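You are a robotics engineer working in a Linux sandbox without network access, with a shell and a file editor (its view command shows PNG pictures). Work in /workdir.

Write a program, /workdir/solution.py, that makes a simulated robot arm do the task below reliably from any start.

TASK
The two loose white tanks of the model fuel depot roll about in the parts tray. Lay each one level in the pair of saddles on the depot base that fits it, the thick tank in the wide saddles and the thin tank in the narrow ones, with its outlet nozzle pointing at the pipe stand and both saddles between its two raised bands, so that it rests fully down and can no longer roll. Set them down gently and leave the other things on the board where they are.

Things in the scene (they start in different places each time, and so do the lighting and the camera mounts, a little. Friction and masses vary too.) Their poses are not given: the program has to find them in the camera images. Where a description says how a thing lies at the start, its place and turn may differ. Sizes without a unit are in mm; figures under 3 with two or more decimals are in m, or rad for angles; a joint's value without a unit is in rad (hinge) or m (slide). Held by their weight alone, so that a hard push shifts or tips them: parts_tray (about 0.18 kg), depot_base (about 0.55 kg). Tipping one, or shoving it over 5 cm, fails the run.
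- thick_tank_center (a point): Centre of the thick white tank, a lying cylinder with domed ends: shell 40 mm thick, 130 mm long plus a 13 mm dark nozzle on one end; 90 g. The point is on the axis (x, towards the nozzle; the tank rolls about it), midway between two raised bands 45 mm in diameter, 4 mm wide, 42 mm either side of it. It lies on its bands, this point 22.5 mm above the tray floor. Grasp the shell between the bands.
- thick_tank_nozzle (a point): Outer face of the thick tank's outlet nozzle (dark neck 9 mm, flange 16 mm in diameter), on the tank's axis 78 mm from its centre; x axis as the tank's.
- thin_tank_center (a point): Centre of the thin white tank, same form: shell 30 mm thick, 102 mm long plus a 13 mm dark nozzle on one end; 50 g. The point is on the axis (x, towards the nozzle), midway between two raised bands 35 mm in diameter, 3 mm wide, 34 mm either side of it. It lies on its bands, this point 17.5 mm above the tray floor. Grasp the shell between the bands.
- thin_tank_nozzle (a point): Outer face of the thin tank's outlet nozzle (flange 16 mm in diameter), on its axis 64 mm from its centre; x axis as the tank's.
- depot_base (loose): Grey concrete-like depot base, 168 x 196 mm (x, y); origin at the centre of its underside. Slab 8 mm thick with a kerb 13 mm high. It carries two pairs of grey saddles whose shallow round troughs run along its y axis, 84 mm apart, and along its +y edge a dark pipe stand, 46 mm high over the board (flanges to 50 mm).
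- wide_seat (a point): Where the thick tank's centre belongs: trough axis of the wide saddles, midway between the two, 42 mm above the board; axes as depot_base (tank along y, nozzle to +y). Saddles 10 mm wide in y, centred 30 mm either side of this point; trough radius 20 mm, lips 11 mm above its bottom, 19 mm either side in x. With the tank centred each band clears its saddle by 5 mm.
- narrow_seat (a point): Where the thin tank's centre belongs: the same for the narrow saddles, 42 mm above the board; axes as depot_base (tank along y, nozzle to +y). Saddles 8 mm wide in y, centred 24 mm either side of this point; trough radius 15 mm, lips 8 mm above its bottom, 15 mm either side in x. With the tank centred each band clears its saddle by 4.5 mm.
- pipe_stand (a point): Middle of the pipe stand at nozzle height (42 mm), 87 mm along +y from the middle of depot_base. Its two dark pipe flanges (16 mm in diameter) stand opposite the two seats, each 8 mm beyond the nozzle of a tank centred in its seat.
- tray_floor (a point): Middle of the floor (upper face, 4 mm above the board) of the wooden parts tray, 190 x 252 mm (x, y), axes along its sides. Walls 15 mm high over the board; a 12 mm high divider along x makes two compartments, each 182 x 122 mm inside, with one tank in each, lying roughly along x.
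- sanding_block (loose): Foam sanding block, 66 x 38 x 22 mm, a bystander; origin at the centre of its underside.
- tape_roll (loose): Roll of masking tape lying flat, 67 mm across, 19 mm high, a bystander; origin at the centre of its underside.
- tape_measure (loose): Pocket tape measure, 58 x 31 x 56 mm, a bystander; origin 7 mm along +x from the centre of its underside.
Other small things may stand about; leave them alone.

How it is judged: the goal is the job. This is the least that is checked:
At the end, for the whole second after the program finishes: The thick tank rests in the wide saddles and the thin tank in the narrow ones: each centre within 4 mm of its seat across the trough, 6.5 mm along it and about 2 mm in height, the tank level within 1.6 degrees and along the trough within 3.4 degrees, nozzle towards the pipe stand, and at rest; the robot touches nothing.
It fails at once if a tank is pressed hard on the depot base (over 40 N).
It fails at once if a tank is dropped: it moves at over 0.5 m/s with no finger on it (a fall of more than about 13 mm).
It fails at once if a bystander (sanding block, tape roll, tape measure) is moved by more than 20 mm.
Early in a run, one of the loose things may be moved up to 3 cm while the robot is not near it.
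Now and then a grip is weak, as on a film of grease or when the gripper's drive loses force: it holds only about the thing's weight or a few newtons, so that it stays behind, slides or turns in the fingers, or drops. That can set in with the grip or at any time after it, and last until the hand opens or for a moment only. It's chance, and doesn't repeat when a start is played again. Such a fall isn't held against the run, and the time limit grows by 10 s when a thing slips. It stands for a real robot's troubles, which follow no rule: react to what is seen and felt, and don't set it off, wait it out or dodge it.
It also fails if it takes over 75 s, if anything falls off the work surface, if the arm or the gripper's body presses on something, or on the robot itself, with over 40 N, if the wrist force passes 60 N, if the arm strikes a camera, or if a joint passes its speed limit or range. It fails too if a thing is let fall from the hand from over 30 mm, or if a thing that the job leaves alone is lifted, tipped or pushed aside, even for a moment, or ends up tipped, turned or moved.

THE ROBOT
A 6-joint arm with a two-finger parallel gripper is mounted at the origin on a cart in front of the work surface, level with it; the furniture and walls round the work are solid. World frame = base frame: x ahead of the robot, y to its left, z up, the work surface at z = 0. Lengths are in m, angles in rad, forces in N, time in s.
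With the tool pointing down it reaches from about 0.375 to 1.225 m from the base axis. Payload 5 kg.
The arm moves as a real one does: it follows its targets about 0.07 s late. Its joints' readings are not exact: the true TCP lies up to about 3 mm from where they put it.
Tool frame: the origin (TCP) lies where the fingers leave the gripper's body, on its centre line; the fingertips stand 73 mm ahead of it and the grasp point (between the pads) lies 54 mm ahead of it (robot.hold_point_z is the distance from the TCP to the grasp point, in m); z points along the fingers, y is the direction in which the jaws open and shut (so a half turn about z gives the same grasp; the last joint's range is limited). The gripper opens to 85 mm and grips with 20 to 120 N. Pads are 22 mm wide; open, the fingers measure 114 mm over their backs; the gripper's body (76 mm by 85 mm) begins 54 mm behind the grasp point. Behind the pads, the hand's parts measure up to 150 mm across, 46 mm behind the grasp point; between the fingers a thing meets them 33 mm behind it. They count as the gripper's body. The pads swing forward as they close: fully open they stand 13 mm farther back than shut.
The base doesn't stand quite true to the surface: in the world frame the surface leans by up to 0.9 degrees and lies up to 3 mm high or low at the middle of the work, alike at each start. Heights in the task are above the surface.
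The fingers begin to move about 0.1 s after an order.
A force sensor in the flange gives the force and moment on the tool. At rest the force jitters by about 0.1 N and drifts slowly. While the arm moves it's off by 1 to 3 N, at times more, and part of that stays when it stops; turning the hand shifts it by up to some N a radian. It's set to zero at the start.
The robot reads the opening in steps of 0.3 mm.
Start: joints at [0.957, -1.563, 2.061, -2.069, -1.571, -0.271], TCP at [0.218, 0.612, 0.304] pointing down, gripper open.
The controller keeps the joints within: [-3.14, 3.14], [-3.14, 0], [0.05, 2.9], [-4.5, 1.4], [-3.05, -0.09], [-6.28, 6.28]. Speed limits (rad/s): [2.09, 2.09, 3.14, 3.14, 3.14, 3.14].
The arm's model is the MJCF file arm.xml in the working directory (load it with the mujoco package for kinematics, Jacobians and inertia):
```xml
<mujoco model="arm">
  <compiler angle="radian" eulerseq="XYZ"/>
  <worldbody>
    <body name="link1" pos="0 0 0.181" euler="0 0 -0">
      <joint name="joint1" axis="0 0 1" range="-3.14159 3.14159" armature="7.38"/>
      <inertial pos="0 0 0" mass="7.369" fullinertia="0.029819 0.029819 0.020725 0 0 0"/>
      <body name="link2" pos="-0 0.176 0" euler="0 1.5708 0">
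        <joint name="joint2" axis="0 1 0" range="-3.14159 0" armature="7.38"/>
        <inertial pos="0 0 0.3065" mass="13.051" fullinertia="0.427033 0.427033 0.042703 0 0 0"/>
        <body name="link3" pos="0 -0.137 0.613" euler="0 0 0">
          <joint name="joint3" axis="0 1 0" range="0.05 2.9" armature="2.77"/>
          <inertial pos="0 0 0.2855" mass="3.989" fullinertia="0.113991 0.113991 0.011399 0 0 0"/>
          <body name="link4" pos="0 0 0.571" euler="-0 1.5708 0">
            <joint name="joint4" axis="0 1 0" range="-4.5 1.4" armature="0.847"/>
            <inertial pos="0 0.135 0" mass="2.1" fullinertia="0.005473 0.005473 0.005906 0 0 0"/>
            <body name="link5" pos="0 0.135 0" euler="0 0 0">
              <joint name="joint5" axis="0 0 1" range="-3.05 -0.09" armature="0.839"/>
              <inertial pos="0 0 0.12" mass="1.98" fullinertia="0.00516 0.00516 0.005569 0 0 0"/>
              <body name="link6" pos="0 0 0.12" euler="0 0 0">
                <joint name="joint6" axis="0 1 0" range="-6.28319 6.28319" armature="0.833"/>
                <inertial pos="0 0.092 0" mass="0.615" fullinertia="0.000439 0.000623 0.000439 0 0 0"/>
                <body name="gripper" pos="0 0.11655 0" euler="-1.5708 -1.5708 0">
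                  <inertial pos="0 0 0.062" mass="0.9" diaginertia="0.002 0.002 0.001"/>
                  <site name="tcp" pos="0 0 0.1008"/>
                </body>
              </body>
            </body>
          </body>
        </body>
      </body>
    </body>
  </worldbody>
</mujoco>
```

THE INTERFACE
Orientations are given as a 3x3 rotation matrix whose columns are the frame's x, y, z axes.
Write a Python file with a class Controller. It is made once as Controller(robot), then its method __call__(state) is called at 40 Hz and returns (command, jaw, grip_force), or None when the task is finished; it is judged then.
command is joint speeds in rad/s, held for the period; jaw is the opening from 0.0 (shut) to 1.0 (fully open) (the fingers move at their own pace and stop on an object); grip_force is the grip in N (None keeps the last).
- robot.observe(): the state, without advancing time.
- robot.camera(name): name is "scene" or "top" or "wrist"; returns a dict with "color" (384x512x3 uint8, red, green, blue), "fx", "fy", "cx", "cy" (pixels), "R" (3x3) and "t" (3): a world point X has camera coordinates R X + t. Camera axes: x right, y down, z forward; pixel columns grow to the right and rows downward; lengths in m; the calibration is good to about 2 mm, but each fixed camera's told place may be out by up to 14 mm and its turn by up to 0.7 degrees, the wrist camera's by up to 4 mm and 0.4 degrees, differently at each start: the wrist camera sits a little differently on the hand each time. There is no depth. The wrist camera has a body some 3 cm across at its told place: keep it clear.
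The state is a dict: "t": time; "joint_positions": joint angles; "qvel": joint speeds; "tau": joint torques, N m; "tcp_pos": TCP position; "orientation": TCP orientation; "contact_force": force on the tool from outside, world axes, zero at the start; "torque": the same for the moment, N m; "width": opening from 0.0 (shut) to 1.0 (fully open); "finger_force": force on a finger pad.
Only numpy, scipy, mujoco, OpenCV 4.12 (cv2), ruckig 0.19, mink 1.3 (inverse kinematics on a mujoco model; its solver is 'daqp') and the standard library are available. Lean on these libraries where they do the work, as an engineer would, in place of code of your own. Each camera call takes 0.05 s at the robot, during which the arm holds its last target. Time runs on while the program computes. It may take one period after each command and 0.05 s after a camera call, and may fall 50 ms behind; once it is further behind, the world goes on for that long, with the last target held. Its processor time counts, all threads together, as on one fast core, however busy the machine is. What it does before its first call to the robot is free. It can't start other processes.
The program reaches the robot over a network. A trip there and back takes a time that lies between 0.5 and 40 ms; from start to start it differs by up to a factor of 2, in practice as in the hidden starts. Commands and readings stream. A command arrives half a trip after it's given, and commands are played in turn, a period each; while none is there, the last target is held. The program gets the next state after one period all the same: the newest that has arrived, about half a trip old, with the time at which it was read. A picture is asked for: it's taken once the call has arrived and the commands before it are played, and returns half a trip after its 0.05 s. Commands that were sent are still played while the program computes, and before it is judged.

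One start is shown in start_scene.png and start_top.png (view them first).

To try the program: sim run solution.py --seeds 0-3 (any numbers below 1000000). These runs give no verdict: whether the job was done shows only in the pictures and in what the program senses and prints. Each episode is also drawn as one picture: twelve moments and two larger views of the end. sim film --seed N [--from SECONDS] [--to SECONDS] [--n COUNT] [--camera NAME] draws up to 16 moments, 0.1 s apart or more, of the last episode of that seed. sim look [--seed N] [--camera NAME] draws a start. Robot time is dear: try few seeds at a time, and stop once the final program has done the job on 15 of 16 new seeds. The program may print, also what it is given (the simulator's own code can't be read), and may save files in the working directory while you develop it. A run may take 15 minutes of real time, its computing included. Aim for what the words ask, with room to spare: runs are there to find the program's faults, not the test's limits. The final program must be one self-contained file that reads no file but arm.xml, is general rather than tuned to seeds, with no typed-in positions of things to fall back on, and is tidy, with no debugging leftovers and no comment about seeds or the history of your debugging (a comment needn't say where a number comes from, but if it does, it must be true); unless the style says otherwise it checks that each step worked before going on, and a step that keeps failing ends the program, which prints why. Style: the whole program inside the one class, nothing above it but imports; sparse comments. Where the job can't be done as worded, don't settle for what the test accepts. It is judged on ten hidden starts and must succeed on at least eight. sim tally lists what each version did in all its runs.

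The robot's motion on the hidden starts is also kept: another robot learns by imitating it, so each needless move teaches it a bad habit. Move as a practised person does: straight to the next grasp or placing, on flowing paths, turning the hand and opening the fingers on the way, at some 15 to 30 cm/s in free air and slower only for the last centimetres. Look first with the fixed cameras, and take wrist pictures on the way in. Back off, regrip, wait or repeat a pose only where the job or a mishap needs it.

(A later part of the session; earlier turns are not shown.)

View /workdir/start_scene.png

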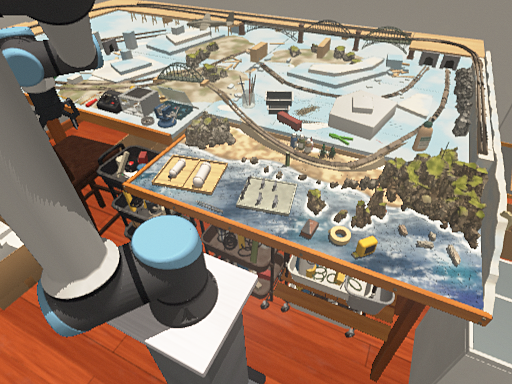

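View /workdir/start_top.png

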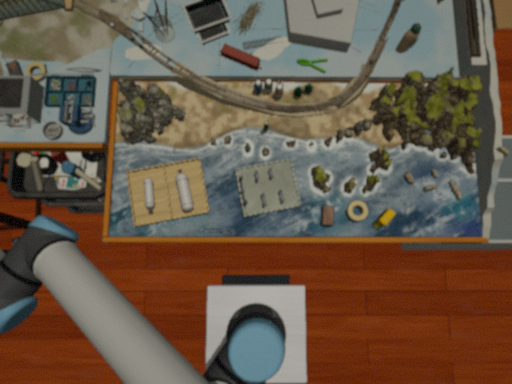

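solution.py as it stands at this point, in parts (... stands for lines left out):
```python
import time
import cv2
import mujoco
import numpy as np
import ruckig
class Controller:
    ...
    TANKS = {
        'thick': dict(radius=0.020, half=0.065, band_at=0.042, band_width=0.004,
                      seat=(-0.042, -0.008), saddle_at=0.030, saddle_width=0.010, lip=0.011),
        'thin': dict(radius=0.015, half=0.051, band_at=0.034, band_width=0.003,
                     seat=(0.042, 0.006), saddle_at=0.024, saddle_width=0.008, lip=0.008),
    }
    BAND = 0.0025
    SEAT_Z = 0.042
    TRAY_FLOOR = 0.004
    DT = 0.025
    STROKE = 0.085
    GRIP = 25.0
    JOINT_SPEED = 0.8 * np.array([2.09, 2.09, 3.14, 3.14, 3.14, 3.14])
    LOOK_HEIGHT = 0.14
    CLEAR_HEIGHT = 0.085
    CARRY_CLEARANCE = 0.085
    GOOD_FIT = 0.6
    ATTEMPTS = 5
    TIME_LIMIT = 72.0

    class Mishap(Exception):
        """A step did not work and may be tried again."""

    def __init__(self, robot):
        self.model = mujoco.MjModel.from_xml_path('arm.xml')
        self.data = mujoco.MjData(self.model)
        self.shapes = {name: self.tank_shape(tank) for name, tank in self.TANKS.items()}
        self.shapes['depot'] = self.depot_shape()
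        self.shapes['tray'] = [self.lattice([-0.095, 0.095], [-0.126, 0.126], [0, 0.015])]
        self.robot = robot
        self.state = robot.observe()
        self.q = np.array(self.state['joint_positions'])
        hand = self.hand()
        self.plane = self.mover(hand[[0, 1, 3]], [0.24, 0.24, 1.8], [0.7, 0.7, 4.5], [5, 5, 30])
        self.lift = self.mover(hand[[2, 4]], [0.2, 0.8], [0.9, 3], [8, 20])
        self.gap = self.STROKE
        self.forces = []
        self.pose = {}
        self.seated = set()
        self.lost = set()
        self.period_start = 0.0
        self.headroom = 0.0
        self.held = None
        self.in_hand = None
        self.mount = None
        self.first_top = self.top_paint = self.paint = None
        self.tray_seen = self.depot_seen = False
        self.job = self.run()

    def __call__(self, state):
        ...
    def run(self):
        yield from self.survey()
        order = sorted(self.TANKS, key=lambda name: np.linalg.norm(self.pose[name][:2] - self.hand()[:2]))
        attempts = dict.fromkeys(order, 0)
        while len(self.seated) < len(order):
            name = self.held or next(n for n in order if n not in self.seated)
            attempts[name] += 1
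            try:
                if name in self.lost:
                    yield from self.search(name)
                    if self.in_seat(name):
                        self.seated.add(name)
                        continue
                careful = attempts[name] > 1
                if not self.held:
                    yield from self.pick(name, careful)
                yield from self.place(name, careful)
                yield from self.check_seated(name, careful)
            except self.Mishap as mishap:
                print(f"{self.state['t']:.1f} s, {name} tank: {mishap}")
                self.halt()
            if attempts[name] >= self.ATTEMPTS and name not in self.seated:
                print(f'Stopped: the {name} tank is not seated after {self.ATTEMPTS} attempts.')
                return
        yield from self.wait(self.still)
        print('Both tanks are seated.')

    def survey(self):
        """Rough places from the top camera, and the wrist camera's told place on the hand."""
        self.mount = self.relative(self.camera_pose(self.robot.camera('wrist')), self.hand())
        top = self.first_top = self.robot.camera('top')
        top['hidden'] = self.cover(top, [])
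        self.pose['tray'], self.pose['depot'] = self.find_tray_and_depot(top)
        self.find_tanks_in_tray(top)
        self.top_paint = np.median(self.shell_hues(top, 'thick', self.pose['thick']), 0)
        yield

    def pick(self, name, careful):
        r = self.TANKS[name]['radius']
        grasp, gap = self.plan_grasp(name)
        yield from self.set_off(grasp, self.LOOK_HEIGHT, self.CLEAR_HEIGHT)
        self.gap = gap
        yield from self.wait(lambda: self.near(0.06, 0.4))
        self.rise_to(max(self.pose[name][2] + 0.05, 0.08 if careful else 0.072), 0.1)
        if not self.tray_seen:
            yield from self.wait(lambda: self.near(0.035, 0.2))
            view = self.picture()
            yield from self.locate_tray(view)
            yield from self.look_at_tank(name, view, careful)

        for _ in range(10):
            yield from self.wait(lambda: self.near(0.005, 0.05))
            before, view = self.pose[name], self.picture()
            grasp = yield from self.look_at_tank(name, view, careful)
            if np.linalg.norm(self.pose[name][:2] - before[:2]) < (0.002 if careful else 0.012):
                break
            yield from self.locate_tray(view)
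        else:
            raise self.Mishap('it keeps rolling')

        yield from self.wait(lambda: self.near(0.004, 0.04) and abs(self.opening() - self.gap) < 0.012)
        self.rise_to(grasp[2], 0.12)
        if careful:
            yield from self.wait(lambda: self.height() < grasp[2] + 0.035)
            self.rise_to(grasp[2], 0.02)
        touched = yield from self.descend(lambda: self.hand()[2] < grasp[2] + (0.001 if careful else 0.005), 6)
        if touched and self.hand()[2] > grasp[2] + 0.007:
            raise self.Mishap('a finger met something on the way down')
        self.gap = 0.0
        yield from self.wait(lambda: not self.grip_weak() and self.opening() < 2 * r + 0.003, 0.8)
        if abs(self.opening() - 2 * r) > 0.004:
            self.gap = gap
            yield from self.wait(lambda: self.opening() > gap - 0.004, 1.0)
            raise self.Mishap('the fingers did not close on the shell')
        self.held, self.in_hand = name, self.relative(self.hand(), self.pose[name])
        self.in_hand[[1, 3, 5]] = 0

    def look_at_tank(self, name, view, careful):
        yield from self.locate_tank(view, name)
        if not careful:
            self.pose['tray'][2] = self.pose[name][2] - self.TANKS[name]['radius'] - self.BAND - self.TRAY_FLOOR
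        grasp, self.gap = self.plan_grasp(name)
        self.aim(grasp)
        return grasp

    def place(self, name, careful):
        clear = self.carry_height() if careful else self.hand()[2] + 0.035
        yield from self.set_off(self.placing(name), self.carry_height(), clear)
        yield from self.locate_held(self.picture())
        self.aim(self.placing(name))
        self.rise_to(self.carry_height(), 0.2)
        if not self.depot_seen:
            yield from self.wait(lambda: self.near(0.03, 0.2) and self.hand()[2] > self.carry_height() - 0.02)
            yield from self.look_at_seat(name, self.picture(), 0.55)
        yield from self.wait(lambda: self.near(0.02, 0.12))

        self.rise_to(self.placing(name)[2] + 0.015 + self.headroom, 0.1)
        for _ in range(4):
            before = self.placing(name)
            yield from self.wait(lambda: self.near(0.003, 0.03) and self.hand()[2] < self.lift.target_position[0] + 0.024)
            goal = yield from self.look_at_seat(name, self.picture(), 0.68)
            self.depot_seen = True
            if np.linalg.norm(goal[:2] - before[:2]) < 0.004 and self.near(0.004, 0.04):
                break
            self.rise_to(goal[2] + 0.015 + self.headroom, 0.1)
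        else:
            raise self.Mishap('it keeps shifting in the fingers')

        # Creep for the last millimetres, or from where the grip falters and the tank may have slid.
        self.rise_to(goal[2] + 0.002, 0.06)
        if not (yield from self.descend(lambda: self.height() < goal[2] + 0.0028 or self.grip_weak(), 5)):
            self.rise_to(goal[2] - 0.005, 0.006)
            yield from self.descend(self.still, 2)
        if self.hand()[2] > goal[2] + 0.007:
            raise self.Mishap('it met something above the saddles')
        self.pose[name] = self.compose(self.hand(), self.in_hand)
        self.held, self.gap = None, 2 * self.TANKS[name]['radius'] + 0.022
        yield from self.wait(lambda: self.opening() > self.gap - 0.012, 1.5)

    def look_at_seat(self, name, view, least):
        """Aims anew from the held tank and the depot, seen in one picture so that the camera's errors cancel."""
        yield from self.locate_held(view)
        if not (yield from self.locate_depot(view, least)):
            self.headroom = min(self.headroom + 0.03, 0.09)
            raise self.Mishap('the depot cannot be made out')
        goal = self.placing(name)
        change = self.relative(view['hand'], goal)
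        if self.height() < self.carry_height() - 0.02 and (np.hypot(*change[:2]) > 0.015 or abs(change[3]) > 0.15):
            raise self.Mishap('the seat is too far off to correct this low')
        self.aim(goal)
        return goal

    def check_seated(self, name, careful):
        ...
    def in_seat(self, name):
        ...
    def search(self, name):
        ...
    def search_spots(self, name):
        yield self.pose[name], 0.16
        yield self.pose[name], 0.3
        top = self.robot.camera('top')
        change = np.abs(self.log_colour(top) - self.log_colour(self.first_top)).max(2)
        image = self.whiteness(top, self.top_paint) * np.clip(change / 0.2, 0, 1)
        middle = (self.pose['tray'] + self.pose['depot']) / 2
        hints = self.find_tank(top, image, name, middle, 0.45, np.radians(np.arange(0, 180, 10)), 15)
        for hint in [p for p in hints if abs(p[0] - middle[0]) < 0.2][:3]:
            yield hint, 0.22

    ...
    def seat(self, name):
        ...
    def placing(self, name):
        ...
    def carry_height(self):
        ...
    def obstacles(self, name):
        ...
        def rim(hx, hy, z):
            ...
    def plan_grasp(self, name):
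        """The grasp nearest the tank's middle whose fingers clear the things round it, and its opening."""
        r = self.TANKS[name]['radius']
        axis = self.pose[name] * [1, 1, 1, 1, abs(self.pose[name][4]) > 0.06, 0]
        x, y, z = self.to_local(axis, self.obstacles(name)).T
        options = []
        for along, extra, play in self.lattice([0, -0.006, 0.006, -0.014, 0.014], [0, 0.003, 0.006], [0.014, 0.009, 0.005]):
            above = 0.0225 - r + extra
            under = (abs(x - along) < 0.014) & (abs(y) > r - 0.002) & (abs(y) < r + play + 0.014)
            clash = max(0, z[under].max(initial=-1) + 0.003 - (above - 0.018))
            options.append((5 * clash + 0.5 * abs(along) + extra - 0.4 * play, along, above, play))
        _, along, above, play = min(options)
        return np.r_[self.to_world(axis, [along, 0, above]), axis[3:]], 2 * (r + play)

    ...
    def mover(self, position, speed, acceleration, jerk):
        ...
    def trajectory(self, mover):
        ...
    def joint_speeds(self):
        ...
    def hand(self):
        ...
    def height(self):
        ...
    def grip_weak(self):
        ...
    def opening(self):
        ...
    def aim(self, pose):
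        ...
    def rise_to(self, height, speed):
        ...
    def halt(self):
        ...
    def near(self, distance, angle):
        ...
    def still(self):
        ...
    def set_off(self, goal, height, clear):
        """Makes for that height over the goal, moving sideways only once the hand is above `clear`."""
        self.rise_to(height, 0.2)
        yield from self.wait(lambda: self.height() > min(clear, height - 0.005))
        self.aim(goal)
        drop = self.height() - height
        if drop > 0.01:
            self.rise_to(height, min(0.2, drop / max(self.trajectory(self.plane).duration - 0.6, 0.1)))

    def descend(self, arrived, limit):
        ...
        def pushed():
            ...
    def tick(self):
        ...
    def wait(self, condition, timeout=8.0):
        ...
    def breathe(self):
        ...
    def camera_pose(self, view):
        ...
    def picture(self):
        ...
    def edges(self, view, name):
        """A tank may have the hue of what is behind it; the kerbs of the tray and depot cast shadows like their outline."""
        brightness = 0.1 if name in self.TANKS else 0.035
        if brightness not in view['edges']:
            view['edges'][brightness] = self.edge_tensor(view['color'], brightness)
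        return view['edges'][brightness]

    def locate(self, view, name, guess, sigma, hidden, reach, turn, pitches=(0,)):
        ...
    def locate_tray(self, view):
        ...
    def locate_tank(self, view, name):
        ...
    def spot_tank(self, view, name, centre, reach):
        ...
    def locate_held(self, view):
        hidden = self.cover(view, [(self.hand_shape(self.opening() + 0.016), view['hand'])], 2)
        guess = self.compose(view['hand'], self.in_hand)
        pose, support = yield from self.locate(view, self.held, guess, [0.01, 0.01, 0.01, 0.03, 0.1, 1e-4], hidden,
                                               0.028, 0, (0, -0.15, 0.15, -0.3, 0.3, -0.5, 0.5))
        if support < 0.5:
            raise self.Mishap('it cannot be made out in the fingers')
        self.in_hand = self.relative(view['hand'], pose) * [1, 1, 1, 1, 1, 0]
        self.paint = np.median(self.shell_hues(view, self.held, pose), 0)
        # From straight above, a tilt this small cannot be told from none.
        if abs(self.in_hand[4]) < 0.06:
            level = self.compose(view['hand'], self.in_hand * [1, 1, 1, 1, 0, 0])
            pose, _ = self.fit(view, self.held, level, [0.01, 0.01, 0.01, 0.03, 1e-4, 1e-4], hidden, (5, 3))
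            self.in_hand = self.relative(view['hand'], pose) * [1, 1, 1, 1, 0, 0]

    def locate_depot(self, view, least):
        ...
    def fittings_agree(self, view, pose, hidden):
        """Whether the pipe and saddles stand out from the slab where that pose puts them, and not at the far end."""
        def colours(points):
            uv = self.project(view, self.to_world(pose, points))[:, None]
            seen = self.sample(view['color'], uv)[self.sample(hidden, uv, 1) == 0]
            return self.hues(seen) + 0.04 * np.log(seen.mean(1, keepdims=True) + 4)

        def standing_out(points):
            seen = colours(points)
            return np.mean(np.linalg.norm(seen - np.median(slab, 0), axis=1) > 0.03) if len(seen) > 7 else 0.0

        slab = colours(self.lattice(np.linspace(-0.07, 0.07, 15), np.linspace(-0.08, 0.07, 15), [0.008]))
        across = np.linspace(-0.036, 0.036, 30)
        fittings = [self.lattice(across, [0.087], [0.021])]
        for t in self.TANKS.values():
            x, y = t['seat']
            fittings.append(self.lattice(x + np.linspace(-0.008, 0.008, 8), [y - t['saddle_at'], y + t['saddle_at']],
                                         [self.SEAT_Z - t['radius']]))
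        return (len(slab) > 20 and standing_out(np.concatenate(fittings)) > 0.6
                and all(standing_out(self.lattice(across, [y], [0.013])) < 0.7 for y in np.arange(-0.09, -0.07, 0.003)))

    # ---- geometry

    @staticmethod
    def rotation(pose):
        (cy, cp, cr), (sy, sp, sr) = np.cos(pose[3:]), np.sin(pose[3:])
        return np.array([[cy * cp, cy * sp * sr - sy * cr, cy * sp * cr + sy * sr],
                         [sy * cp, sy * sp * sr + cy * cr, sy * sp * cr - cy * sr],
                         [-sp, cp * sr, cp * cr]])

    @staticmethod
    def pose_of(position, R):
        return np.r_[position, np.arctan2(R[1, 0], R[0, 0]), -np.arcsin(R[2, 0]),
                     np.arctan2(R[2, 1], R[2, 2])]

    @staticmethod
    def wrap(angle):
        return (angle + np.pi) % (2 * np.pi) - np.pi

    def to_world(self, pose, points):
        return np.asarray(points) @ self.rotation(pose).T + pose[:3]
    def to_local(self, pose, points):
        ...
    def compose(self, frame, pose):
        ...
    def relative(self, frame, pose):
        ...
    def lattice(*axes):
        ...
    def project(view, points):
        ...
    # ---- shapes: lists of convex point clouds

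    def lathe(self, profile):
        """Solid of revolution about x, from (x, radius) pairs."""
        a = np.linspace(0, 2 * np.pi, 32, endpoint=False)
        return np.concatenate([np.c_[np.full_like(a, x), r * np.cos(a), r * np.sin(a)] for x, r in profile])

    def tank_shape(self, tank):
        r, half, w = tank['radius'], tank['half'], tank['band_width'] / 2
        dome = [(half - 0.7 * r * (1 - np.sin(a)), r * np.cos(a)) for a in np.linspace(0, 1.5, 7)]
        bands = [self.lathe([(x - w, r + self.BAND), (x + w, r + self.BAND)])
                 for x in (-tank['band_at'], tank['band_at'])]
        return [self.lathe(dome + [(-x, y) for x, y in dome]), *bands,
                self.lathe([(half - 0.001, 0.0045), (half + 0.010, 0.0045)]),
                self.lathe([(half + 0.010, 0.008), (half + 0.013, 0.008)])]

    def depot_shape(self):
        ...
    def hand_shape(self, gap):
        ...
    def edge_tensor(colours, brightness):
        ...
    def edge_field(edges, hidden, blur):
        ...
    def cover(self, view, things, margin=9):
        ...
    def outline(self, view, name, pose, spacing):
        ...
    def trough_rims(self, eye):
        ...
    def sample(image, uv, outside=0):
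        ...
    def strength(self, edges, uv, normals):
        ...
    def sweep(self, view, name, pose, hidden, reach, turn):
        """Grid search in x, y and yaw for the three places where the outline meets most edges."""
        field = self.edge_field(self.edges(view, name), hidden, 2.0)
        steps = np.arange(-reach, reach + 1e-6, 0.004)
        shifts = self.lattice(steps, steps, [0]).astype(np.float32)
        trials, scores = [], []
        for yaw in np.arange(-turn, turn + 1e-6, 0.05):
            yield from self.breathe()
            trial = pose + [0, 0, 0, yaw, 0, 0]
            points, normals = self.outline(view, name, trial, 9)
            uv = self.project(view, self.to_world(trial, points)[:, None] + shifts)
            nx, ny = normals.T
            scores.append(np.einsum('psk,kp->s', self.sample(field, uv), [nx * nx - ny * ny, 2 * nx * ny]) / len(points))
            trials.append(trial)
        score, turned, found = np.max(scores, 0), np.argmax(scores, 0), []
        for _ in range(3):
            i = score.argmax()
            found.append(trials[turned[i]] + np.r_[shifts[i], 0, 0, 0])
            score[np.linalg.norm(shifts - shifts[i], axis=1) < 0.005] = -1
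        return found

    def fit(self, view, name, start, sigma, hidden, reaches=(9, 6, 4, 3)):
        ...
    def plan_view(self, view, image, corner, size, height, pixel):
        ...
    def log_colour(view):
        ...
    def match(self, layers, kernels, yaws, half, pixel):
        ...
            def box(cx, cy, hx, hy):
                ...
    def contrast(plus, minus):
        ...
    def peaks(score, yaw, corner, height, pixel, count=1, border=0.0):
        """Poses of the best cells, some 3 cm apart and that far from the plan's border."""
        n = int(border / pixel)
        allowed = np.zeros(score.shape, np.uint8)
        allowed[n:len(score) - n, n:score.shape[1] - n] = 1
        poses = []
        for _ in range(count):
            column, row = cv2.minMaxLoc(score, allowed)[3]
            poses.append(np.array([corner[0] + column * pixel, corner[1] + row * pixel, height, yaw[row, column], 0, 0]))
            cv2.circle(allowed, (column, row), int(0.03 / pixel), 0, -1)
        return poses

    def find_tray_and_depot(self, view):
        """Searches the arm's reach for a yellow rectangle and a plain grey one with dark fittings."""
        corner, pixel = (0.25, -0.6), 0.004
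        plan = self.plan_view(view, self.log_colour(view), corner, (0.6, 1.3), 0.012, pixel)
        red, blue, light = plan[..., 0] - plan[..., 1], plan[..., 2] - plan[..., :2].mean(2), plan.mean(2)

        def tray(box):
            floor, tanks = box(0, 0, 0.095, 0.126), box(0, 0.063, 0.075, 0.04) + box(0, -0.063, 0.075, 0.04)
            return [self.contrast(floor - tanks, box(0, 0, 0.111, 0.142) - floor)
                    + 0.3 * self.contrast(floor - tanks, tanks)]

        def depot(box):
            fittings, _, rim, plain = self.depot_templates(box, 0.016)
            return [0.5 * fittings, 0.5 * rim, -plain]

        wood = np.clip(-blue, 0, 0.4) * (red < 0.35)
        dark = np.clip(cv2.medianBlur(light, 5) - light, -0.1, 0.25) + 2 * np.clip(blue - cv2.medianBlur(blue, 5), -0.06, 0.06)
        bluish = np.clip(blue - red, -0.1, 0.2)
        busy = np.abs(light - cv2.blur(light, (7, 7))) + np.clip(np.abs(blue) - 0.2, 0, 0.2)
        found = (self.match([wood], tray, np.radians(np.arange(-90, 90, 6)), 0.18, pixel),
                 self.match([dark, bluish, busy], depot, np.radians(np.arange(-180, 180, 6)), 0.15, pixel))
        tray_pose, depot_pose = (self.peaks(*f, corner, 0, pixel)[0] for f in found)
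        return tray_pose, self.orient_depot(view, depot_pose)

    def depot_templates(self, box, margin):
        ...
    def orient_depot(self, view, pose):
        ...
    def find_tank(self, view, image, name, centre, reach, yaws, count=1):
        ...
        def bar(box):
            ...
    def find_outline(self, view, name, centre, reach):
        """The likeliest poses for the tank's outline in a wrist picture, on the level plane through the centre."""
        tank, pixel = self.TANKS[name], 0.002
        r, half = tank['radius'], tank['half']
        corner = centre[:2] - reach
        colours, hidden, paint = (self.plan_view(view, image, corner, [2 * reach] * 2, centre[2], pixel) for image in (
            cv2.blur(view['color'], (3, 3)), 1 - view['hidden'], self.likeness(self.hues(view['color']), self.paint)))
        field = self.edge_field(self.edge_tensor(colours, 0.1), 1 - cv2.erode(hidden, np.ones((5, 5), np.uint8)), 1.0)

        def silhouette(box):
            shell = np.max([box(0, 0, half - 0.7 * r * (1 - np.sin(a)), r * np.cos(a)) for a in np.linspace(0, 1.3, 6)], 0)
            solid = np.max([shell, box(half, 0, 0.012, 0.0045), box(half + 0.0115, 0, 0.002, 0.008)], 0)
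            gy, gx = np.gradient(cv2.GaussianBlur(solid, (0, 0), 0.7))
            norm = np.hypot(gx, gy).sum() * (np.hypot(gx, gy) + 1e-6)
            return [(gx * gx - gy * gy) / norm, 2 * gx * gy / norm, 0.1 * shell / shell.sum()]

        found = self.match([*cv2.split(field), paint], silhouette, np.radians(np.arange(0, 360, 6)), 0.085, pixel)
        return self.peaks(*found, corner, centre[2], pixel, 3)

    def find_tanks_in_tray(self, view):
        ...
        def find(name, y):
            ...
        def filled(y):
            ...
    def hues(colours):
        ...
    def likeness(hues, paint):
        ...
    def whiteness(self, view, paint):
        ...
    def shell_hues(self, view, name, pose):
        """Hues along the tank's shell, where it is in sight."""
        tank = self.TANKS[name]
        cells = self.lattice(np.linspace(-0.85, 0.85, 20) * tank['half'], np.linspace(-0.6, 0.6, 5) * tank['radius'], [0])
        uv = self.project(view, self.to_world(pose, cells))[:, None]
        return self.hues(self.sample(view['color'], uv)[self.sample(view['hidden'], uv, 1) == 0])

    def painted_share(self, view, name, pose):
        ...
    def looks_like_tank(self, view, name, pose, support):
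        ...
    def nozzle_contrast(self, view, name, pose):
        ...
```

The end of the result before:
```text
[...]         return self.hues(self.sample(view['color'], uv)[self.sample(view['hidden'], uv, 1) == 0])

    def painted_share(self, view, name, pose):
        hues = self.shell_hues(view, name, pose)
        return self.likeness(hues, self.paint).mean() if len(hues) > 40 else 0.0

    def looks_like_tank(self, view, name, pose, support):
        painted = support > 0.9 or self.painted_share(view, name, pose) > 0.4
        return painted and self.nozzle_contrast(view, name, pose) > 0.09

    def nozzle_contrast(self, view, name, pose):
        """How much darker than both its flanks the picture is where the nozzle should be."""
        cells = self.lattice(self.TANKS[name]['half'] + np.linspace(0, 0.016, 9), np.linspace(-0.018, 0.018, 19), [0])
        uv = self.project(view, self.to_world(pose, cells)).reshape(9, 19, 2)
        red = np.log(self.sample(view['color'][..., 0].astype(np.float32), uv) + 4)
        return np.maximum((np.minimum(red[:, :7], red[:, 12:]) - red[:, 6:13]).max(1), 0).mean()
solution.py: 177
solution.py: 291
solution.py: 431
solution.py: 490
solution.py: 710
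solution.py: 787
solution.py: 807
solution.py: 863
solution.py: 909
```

```bash
cd /workdir; python - <<'E'
s=open('solution.py').read()
def rep(a,b):
    global s
    assert s.count(a)==1,(a,s.count(a)); s=s.replace(a,b)
def between(a,b,new):
    global s
    i=s.index(a); j=s.index(b,i); s=s[:i]+new+s[j:]
between("                if name in self.lost:","            except self.Mishap","""                yield from self.lay(name, careful=attempts[name] > 1)
""")
rep("    def survey(self):",'''    def lay(self, name, careful):
        """Takes up the job wherever the last attempt left it."""
        if name in self.lost:
            yield from self.search(name)
        if not self.held:
            if not self.in_seat(name):
                yield from self.approach(name, careful)
            if self.in_seat(name):
                self.seated.add(name)
                return
            yield from self.grasp(name, careful)
        yield from self.carry(name, careful)
        yield from self.set_down(name)
        yield from self.check_seated(name, careful)

    def survey(self):''')
rep("""    def pick(self, name, careful):
        r = self.TANKS[name]['radius']
""","""    def approach(self, name, careful):
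""")
rep("grasp = yield from self.look_at_tank","yield from self.look_at_tank")
rep("""                break
            yield from self.locate_tray(view)
        else:
            raise self.Mishap('it keeps rolling')

""","""                return
            yield from self.locate_tray(view)
        raise self.Mishap('it keeps rolling')

    def grasp(self, name, careful):
        r = self.TANKS[name]['radius']
        grasp, gap = self.plan_grasp(name)
""")
rep("""        self.aim(grasp)
        return grasp
""","""        self.aim(grasp)
""")
rep("self.rise_to(grasp[2], 0.02)","self.rise_to(grasp[2], 0.015)")
rep("""            raise self.Mishap('a finger met""","""            self.plays = self.plays[1:] or self.plays
            raise self.Mishap('a finger met""")
rep("[0, 0.003, 0.006], [0.014, 0.009, 0.005]):","[0, 0.003, 0.006], self.plays):")
rep("        self.headroom = 0.0\n","        self.headroom = 0.0\n        self.plays = [0.014, 0.009, 0.005]\n")
rep("def place(self, name, careful):","def carry(self, name, careful):")
between("        self.rise_to(self.placing(name)[2] + 0.015","        self.rise_to(goal[2] + 0.002",'''        for _ in range(4):
            before = self.placing(name)
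            hover = before[2] + 0.015 + self.headroom
            self.rise_to(hover, 0.1)
            yield from self.wait(lambda: self.near(0.003, 0.03) and self.hand()[2] < hover + 0.024)
            yield from self.look_at_seat(name, self.picture(), 0.68)
            self.depot_seen = True
            if self.near(0.004, 0.04):
                return
        raise self.Mishap('it keeps shifting in the fingers')

    def set_down(self, name):
        """Creeps for the last millimetres, or from where the grip falters and the tank may have slid."""
        goal = self.placing(name)
''')
rep("""            before = self.placing(name)
            hover = before[2] + 0.015""","""            hover = self.placing(name)[2] + 0.015""")
rep("""        self.aim(goal)
        return goal
""","""        self.aim(goal)
""")
rep("ATTEMPTS = 5","ATTEMPTS = 7")
rep("if abs(p[0] - middle[0]) < 0.2][:3]","if abs(p[0] - middle[0]) < 0.2 and np.hypot(*p[:2]) > 0.36][:3]")
rep("-0.5, 0.5))","-0.5, 0.5, -0.7, 0.7))")
rep('"""A tank may have the hue of what is behind it; the kerbs of the tray and depot cast shadows like their outline."""','"""A tank may share its background\'s hue, whereas a kerb\'s shadow may pass for its outline."""')
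rep("""            scores.append(np.einsum('psk,kp->s', self.sample(field, uv), [nx * nx - ny * ny, 2 * nx * ny]) / len(points))
""","""            wanted = np.array([nx * nx - ny * ny, 2 * nx * ny]) / len(points)
            scores.append(np.einsum('psk,kp->s', self.sample(field, uv), wanted))
""")
rep("""            poses.append(np.array([corner[0] + column * pixel, corner[1] + row * pixel, height, yaw[row, column], 0, 0]))""","""            poses.append(np.r_[corner + pixel * np.array([column, row]), height, yaw[row, column], 0, 0])""")
rep("""0.25) + 2 * np.clip(blue - cv2""","""0.25)
        dark += 2 * np.clip(blue - cv2""")
rep("""            shell = np.max([box(0, 0, half - 0.7 * r * (1 - np.sin(a)), r * np.cos(a)) for a in np.linspace(0, 1.3, 6)], 0)""","""            shell = np.max([box(0, 0, x, y) for x, y in self.dome(tank)], 0)""")
rep("""        tank, pixel = self.TANKS[name], 0.002
        r, half = tank['radius'], tank['half']
""","""        tank, pixel = self.TANKS[name], 0.002
        half = tank['half']
""")
rep("""        dome = [(half - 0.7 * r * (1 - np.sin(a)), r * np.cos(a)) for a in np.linspace(0, 1.5, 7)]
""","""        dome = self.dome(tank)
""")
rep("    def tank_shape(self","""    @staticmethod
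    def dome(tank):
        r = tank['radius']
        return [(tank['half'] - 0.7 * r * (1 - np.sin(a)), r * np.cos(a)) for a in np.linspace(0, 1.5, 7)]

    def tank_shape(self""")
rep("""        cells = self.lattice(np.linspace(-0.85, 0.85, 20) * tank['half'], np.linspace(-0.6, 0.6, 5) * tank['radius'], [0])
""","""        along, across = np.linspace(-0.85, 0.85, 20) * tank['half'], np.linspace(-0.6, 0.6, 5) * tank['radius']
        cells = self.lattice(along, across, [0])
""")
rep("""                and all(standing_out(self.lattice(across, [y], [0.013])) < 0.7 for y in np.arange(-0.09, -0.07, 0.003)))""","""                and all(standing_out(self.lattice(across, [y], [0.013])) < 0.7
                        for y in np.arange(-0.09, -0.07, 0.003)))""")
open('solution.py','w').write(s)
E
awk 'length>120{print FILENAME": "FNR}' solution.py; sed -n '/def joint_speeds/,/def trough_rims/p' solution.py
```

```text
solution.py: 497
    def joint_speeds(self):
        """Advances the hand's set point by one period and solves for the joints."""
        for mover in (self.plane, self.lift):
            path, rest = self.trajectory(mover), [0] * mover.degrees_of_freedom
            motion = path.at_time(self.DT) if path.duration > self.DT else (mover.target_position, rest, rest)
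            mover.current_position, mover.current_velocity, mover.current_acceleration = motion
        (x, y, yaw), (z, pitch) = self.plane.current_position, self.lift.current_position
        tool = self.rotation([x, y, z, yaw, pitch, 0]) * [1, -1, -1]
        tcp = [x, y, z] - self.robot.hold_point_z * tool[:, 2]
        jacobian = np.zeros((6, 6))
        self.data.qpos[:] = self.q
        for _ in range(3):
            mujoco.mj_kinematics(self.model, self.data)
            mujoco.mj_comPos(self.model, self.data)
            mujoco.mj_jacSite(self.model, self.data, jacobian[:3], jacobian[3:], 0)
            turn = cv2.Rodrigues(tool @ self.data.site_xmat[0].reshape(3, 3).T)[0].ravel()
            self.data.qpos[:] += np.linalg.solve(jacobian, np.r_[tcp - self.data.site_xpos[0], turn])
        low, high = self.model.jnt_range.T
        speeds = (np.clip(self.data.qpos, low + 0.03, high - 0.03) - self.q) / self.DT
        speeds /= max(1.0, np.max(np.abs(speeds) / self.JOINT_SPEED))
        self.q = self.q + speeds * self.DT
        return speeds

    def hand(self):
        tool = np.array(self.state['orientation'])
        return self.pose_of(self.state['tcp_pos'] + self.robot.hold_point_z * tool[:, 2], tool * [1, -1, -1])

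    def height(self):
        return self.lift.current_position[0]

    def grip_weak(self):
        return self.state['finger_force'] < 0.5 * self.GRIP

    def opening(self):
        return self.state['width'] * self.STROKE

    def aim(self, pose):
        """Sets the goal for everything but height."""
        yaw = self.plane.current_position[2]
        yaw += self.wrap(pose[3] - yaw)
        self.plane.target_position = [pose[0], pose[1], yaw if abs(yaw) < 4.8 else self.wrap(yaw)]
        self.lift.target_position = [self.lift.target_position[0], pose[4]]

    def rise_to(self, height, speed):
        self.lift.target_position = [height, self.lift.target_position[1]]
        self.lift.max_velocity = [speed, self.lift.max_velocity[1]]

    def halt(self):
        position, velocity = np.array(self.plane.current_position), np.array(self.plane.current_velocity)
        self.plane.target_position = list(position + 0.25 * velocity)

    def near(self, distance, angle):
        rest = np.subtract(self.plane.target_position, self.plane.current_position)
        tilt = self.lift.target_position[1] - self.lift.current_position[1]
        return np.hypot(*rest[:2]) < distance and max(abs(rest[2]), abs(tilt)) < angle

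    def still(self):
        return self.near(1e-4, 1e-3) and abs(self.hand()[2] - self.lift.target_position[0]) < 5e-4

    def set_off(self, goal, height, clear):
        """Makes for that height over the goal, moving sideways only once the hand is above `clear`."""
        self.rise_to(height, 0.2)
        yield from self.wait(lambda: self.height() > min(clear, height - 0.005))
        self.aim(goal)
        drop = self.height() - height
        if drop > 0.01:
            self.rise_to(height, min(0.2, drop / max(self.trajectory(self.plane).duration - 0.6, 0.1)))

    def descend(self, arrived, limit):
        """Waits for the arrival, but stops where the hand is and returns True if it is pushed up by `limit` newtons."""
        def pushed():
            return self.forces[-1] - np.median(self.forces[-12:-2]) > limit

        yield from self.wait(lambda: pushed() or arrived())
        if not pushed():
            return False
        height = self.hand()[2] + 0.0002
        self.lift.current_position = [height, self.lift.current_position[1]]
        self.lift.current_velocity = self.lift.current_acceleration = [0, 0]
        self.rise_to(height, 0.05)
        return True

    def tick(self):
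        yield
        if self.held and self.opening() < 2 * self.TANKS[self.held]['radius'] - 0.006:
            name, self.held = self.held, None
            self.pose[name] = self.compose(self.hand(), self.in_hand)
            self.lost.add(name)
            raise self.Mishap('it slipped from the fingers')

    def wait(self, condition, timeout=8.0):
        end = self.state['t'] + timeout
        while not condition() and self.state['t'] < end:
            yield from self.tick()

    def breathe(self):
        """Lets a command out if this period's computing time is used up."""
        if time.process_time() - self.period_start > 0.012:
            yield from self.tick()

    # ---- finding things with the wrist camera

    def camera_pose(self, view):
        return self.pose_of(-view['R'].T @ view['t'], view['R'].T)

    def picture(self):
        view = self.robot.camera('wrist')
        self.period_start = time.process_time()
        view['hand'] = self.compose(self.camera_pose(view), self.mount)
        view['hidden'] = self.cover(view, [(self.hand_shape(self.opening()), view['hand'])])
        view['edges'] = {}
        return view

    def edges(self, view, name):
        """A tank may share its background's hue, whereas a kerb's shadow may pass for its outline."""
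        brightness = 0.1 if name in self.TANKS else 0.035
        if brightness not in view['edges']:
            view['edges'][brightness] = self.edge_tensor(view['color'], brightness)
        return view['edges'][brightness]

    def locate(self, view, name, guess, sigma, hidden, reach, turn, pitches=(0,)):
        """Fits from the guess, and searches round it unless that fit is clear. Returns the pose and its support."""
        best = max(self.fit(view, name, guess, sigma, hidden), self.fit(view, name, guess, sigma, hidden, (3, 3)),
                   key=lambda result: result[1])
        if best[1] > (0.72 if name == 'depot' else 0.8):
            return best
        for pitch in pitches:
            for start in (yield from self.sweep(view, name, guess + [0, 0, 0, 0, pitch, 0], hidden, reach, turn)):
                yield from self.breathe()
                best = max(best, self.fit(view, name, start, sigma, hidden), key=lambda result: result[1])
            if best[1] > 0.8:
                break
        if name in self.TANKS and 0.5 < best[1] < 0.9:
            sight = np.r_[self.camera_pose(view)[:3] - best[0][:3], 0, 0, 0]
            for start in [best[0] + nearer * sight for nearer in (-0.04, 0.04, 0.08)]:
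                yield from self.breathe()
                best = max(best, self.fit(view, name, start, sigma, hidden, (5, 4, 3)), key=lambda result: result[1])
        return best

    def locate_tray(self, view):
        """The first sight of the tray also shows how far the top camera is out."""
        hidden = view['hidden'] | self.cover(view, [(self.shapes[name], self.pose[name]) for name in self.TANKS], 4)
        sigma = [0.02, 0.02, 1e-4 if self.tray_seen else 0.003, 0.2, 1e-4, 1e-4]
        pose, support = yield from self.locate(view, 'tray', self.pose['tray'], sigma, hidden, 0.052, 0.15)
        if support > 0.8:
            shift = np.r_[pose[:3] - self.pose['tray'][:3], 0, 0, 0]
            if not self.tray_seen:
                for name in ('depot', *self.TANKS):
                    self.pose[name] = self.pose[name] + shift
            self.pose['tray'] = pose
        self.tray_seen = True

    def locate_tank(self, view, name):
        for turn in (0, np.pi):
            pose, support = yield from self.locate(view, name, self.pose[name] + [0, 0, 0, turn, 0, 0],
                                                   [0.02, 0.02, 0.005, 0.2, 0.03, 1e-4], view['hidden'], 0.044, 0.3)
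            if support > self.GOOD_FIT and self.looks_like_tank(view, name, pose, support):
                self.pose[name] = pose
                return
        self.lost.add(name)
        raise self.Mishap(f'the {name} tank is not where it was expected')

    def spot_tank(self, view, name, centre, reach):
        """Looks all round the centre for the tank, lying any way on the board or on something."""
        floor = self.pose['tray'][2]
        starts = [self.pose[name]]
        for height in (self.TANKS[name]['radius'] + 0.006, self.SEAT_Z + 0.003):
            guesses = self.find_outline(view, name, np.r_[centre[:2], floor + height], reach)
            starts += [guess + [0, 0, 0, turn, 0, 0] for guess in guesses for turn in (0, np.pi)]
        best = 0.7
        for start in starts:
            if best > 0.9 or self.painted_share(view, name, start) < 0.25:
                continue
            pose, support = yield from self.locate(view, name, start, [0.02, 0.02, 0.02, 0.2, 0.2, 1e-4], view['hidden'],
                                                   0.02, 0.1, (0, -0.25, 0.25))
            if support > best and 0.008 < pose[2] - floor < 0.08 and self.looks_like_tank(view, name, pose, support):
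                best, self.pose[name] = support, pose
        return best > 0.7

    def locate_held(self, view):
        hidden = self.cover(view, [(self.hand_shape(self.opening() + 0.016), view['hand'])], 2)
        guess = self.compose(view['hand'], self.in_hand)
        pose, support = yield from self.locate(view, self.held, guess, [0.01, 0.01, 0.01, 0.03, 0.1, 1e-4], hidden,
                                               0.028, 0, (0, -0.15, 0.15, -0.3, 0.3, -0.5, 0.5, -0.7, 0.7))
        if support < 0.5:
            raise self.Mishap('it cannot be made out in the fingers')
        self.in_hand = self.relative(view['hand'], pose) * [1, 1, 1, 1, 1, 0]
        self.paint = np.median(self.shell_hues(view, self.held, pose), 0)
        # From straight above, a tilt this small cannot be told from none.
        if abs(self.in_hand[4]) < 0.06:
            level = self.compose(view['hand'], self.in_hand * [1, 1, 1, 1, 0, 0])
            pose, _ = self.fit(view, self.held, level, [0.01, 0.01, 0.01, 0.03, 1e-4, 1e-4], hidden, (5, 3))
            self.in_hand = self.relative(view['hand'], pose) * [1, 1, 1, 1, 0, 0]

    def locate_depot(self, view, least):
        things = [(self.shapes[name], self.pose[name]) for name in self.seated]
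        if self.held:
            things.append((self.shapes[self.held], self.compose(view['hand'], self.in_hand)))
        hidden, sigma = view['hidden'] | self.cover(view, things, 3), [0.02, 0.02, 0.004, 0.2, 0.004, 0.004]
        for turn in (0,) if self.depot_seen else (0, np.pi):
            pose, support = yield from self.locate(view, 'depot', self.pose['depot'] + [0, 0, 0, turn, 0, 0], sigma,
                                                   hidden, 0.048, 0.2)
            if support > least and (self.depot_seen or self.fittings_agree(view, pose, hidden)):
                self.pose['depot'] = pose
                return True
        return False

    def fittings_agree(self, view, pose, hidden):
        """Whether the pipe and saddles stand out from the slab where that pose puts them, and not at the far end."""
        def colours(points):
            uv = self.project(view, self.to_world(pose, points))[:, None]
            seen = self.sample(view['color'], uv)[self.sample(hidden, uv, 1) == 0]
            return self.hues(seen) + 0.04 * np.log(seen.mean(1, keepdims=True) + 4)

        def standing_out(points):
            seen = colours(points)
            return np.mean(np.linalg.norm(seen - np.median(slab, 0), axis=1) > 0.03) if len(seen) > 7 else 0.0

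        slab = colours(self.lattice(np.linspace(-0.07, 0.07, 15), np.linspace(-0.08, 0.07, 15), [0.008]))
        across = np.linspace(-0.036, 0.036, 30)
        fittings = [self.lattice(across, [0.087], [0.021])]
        for t in self.TANKS.values():
            x, y = t['seat']
            fittings.append(self.lattice(x + np.linspace(-0.008, 0.008, 8), [y - t['saddle_at'], y + t['saddle_at']],
                                         [self.SEAT_Z - t['radius']]))
        return (len(slab) > 20 and standing_out(np.concatenate(fittings)) > 0.6
                and all(standing_out(self.lattice(across, [y], [0.013])) < 0.7
                        for y in np.arange(-0.09, -0.07, 0.003)))

    # ---- geometry

    @staticmethod
    def rotation(pose):
        (cy, cp, cr), (sy, sp, sr) = np.cos(pose[3:]), np.sin(pose[3:])
        return np.array([[cy * cp, cy * sp * sr - sy * cr, cy * sp * cr + sy * sr],
                         [sy * cp, sy * sp * sr + cy * cr, sy * sp * cr - cy * sr],
                         [-sp, cp * sr, cp * cr]])

    @staticmethod
    def pose_of(position, R):
        return np.r_[position, np.arctan2(R[1, 0], R[0, 0]), -np.arcsin(R[2, 0]),
                     np.arctan2(R[2, 1], R[2, 2])]

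    @staticmethod
    def wrap(angle):
        return (angle + np.pi) % (2 * np.pi) - np.pi

    def to_world(self, pose, points):
        return np.asarray(points) @ self.rotation(pose).T + pose[:3]

    def to_local(self, pose, points):
        return (np.asarray(points) - pose[:3]) @ self.rotation(pose)

    def compose(self, frame, pose):
        return self.pose_of(self.to_world(frame, pose[:3]), self.rotation(frame) @ self.rotation(pose))

    def relative(self, frame, pose):
        return self.pose_of(self.to_local(frame, pose[:3]), self.rotation(frame).T @ self.rotation(pose))

    @staticmethod
    def lattice(*axes):
        return np.stack(np.meshgrid(*axes, indexing='ij'), -1).reshape(-1, len(axes))

    @staticmethod
    def project(view, points):
        p = points @ view['R'].T + view['t']
        return p[..., :2] / np.maximum(p[..., 2:], 0.01) * [view['fx'], view['fy']] + [view['cx'], view['cy']]

    # ---- shapes: lists of convex point clouds

    def lathe(self, profile):
        """Solid of revolution about x, from (x, radius) pairs."""
        a = np.linspace(0, 2 * np.pi, 32, endpoint=False)
        return np.concatenate([np.c_[np.full_like(a, x), r * np.cos(a), r * np.sin(a)] for x, r in profile])

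    @staticmethod
    def dome(tank):
        r = tank['radius']
        return [(tank['half'] - 0.7 * r * (1 - np.sin(a)), r * np.cos(a)) for a in np.linspace(0, 1.5, 7)]

    def tank_shape(self, tank):
        r, half, w = tank['radius'], tank['half'], tank['band_width'] / 2
        dome = self.dome(tank)
        bands = [self.lathe([(x - w, r + self.BAND), (x + w, r + self.BAND)])
                 for x in (-tank['band_at'], tank['band_at'])]
        return [self.lathe(dome + [(-x, y) for x, y in dome]), *bands,
                self.lathe([(half - 0.001, 0.0045), (half + 0.010, 0.0045)]),
                self.lathe([(half + 0.010, 0.008), (half + 0.013, 0.008)])]

    def depot_shape(self):
        flange = self.lathe([(0, 0.008), (0.003, 0.008)])[:, [1, 0, 2]]
        return [self.lattice([-0.084, 0.084], [-0.098, 0.098], [0, 0.013]),
                self.lathe([(-0.038, 0.0035), (0.038, 0.0035)]) + [0, 0.087, 0.021],
                *(flange + [t['seat'][0], t['seat'][1] + t['half'] + 0.021, self.SEAT_Z] for t in self.TANKS.values())]

    def hand_shape(self, gap):
        tip = -0.019 + 0.013 * (gap / 0.085) ** 2
        parts = [self.lattice([-0.03, 0.008], [-0.075, 0.075], [0.04, 0.06])]
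        for side in (-1, 1):
            parts.append(self.lattice([-0.011, 0.011], [gap / 2, gap / 2 + 0.012], [tip, 0.04]) * [1, side, 1])
            parts.append(self.lattice([-0.011, 0.016], [gap / 2, gap / 2 + 0.035], [tip + 0.04, 0.05]) * [1, side, 1])
        return parts

    # ---- outline fitting in wrist pictures

    @staticmethod
    def edge_tensor(colours, brightness):
        """Edges of hue, plus that share of the edges of brightness, which shadows make too."""
        image = cv2.GaussianBlur(colours.astype(np.float32), (0, 0), 0.8)
        r, g, b = cv2.split(image)
        grey, red, blue = (r + g + b) / 3, (r - g) * 0.7, (r + g - 2 * b) * 0.4
        box = np.ones((7, 7), np.uint8)
        scale = 1 / ((cv2.dilate(grey, box) + 10) * (cv2.erode(grey, box) + 10))
        slopes = []
        for axis in ((1, 0), (0, 1)):
            d_grey, d_red, d_blue = (cv2.Sobel(c, -1, *axis, scale=0.125) for c in (grey, red, blue))
            slopes.append([(grey * d_red - red * d_grey) * scale, (grey * d_blue - blue * d_grey) * scale,
                           brightness * d_grey * np.sqrt(scale)])
        return cv2.merge([sum(u * v for u, v in zip(slopes[i], slopes[j])) for i, j in ((0, 0), (0, 1), (1, 1))])

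    @staticmethod
    def edge_field(edges, hidden, blur):
        """Cosine and sine of twice the edges' direction, faint where the picture is flat or cluttered."""
        xx, xy, yy = cv2.split(edges)
        gain = (1 - hidden) / (xx + yy + 1.5 * cv2.blur(xx + yy, (11, 11)) + 0.004 ** 2)
        return cv2.GaussianBlur(cv2.merge([(xx - yy) * gain, 2 * xy * gain]), (0, 0), blur)

    def cover(self, view, things, margin=9):
        """Mask of the pixels that (shape, pose) pairs may hide."""
        mask = np.zeros(view['color'].shape[:2], np.uint8)
        for shape, pose in things:
            for part in shape:
                hull = cv2.convexHull(self.project(view, self.to_world(pose, part)).astype(np.int32))
                cv2.fillConvexPoly(mask, hull, 1)
                cv2.polylines(mask, [hull], True, 1, 2 * margin)
        return mask

    def outline(self, view, name, pose, spacing):
        """Points along a thing's visible edges, in its own frame, and their normals in the picture."""
        shape = self.shapes[name]
        pixels = [self.project(view, self.to_world(pose, part)).astype(np.float32) for part in shape]
        hulls = [cv2.convexHull(p, returnPoints=False)[:, 0] for p in pixels]
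        lines = [part[np.r_[hull, hull[0]]] for part, hull in zip(shape, hulls)]
        if name == 'depot':
            lines += self.trough_rims(self.to_local(pose, -view['R'].T @ view['t']))
        points, normals = [], []
        for k, line in enumerate(lines):
            steps = np.diff(self.project(view, self.to_world(pose, line)), axis=0)
            lengths = np.linalg.norm(steps, axis=1) + 1e-9
            along = np.r_[0, np.cumsum(lengths)]
            s = np.linspace(0, along[-1], int(min(along[-1] / spacing, 150)) + 3)[1:-1]
            i = np.searchsorted(along, s) - 1
            p = line[i] + ((s - along[i]) / lengths[i])[:, None] * (line[i + 1] - line[i])
            keep = np.ones(len(p), bool)
            if name in self.TANKS:
                uv = self.project(view, self.to_world(pose, p))
                for j in set(range(len(shape))) - {k}:
                    contour = pixels[j][hulls[j]]
                    keep &= [cv2.pointPolygonTest(contour, u, False) < 0 for u in uv]
            points.append(p[keep])
            normals.append((steps[i, ::-1] * [1, -1] / lengths[i, None])[keep])
        return np.concatenate(points), np.concatenate(normals)

    def trough_rims(self, eye):
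```

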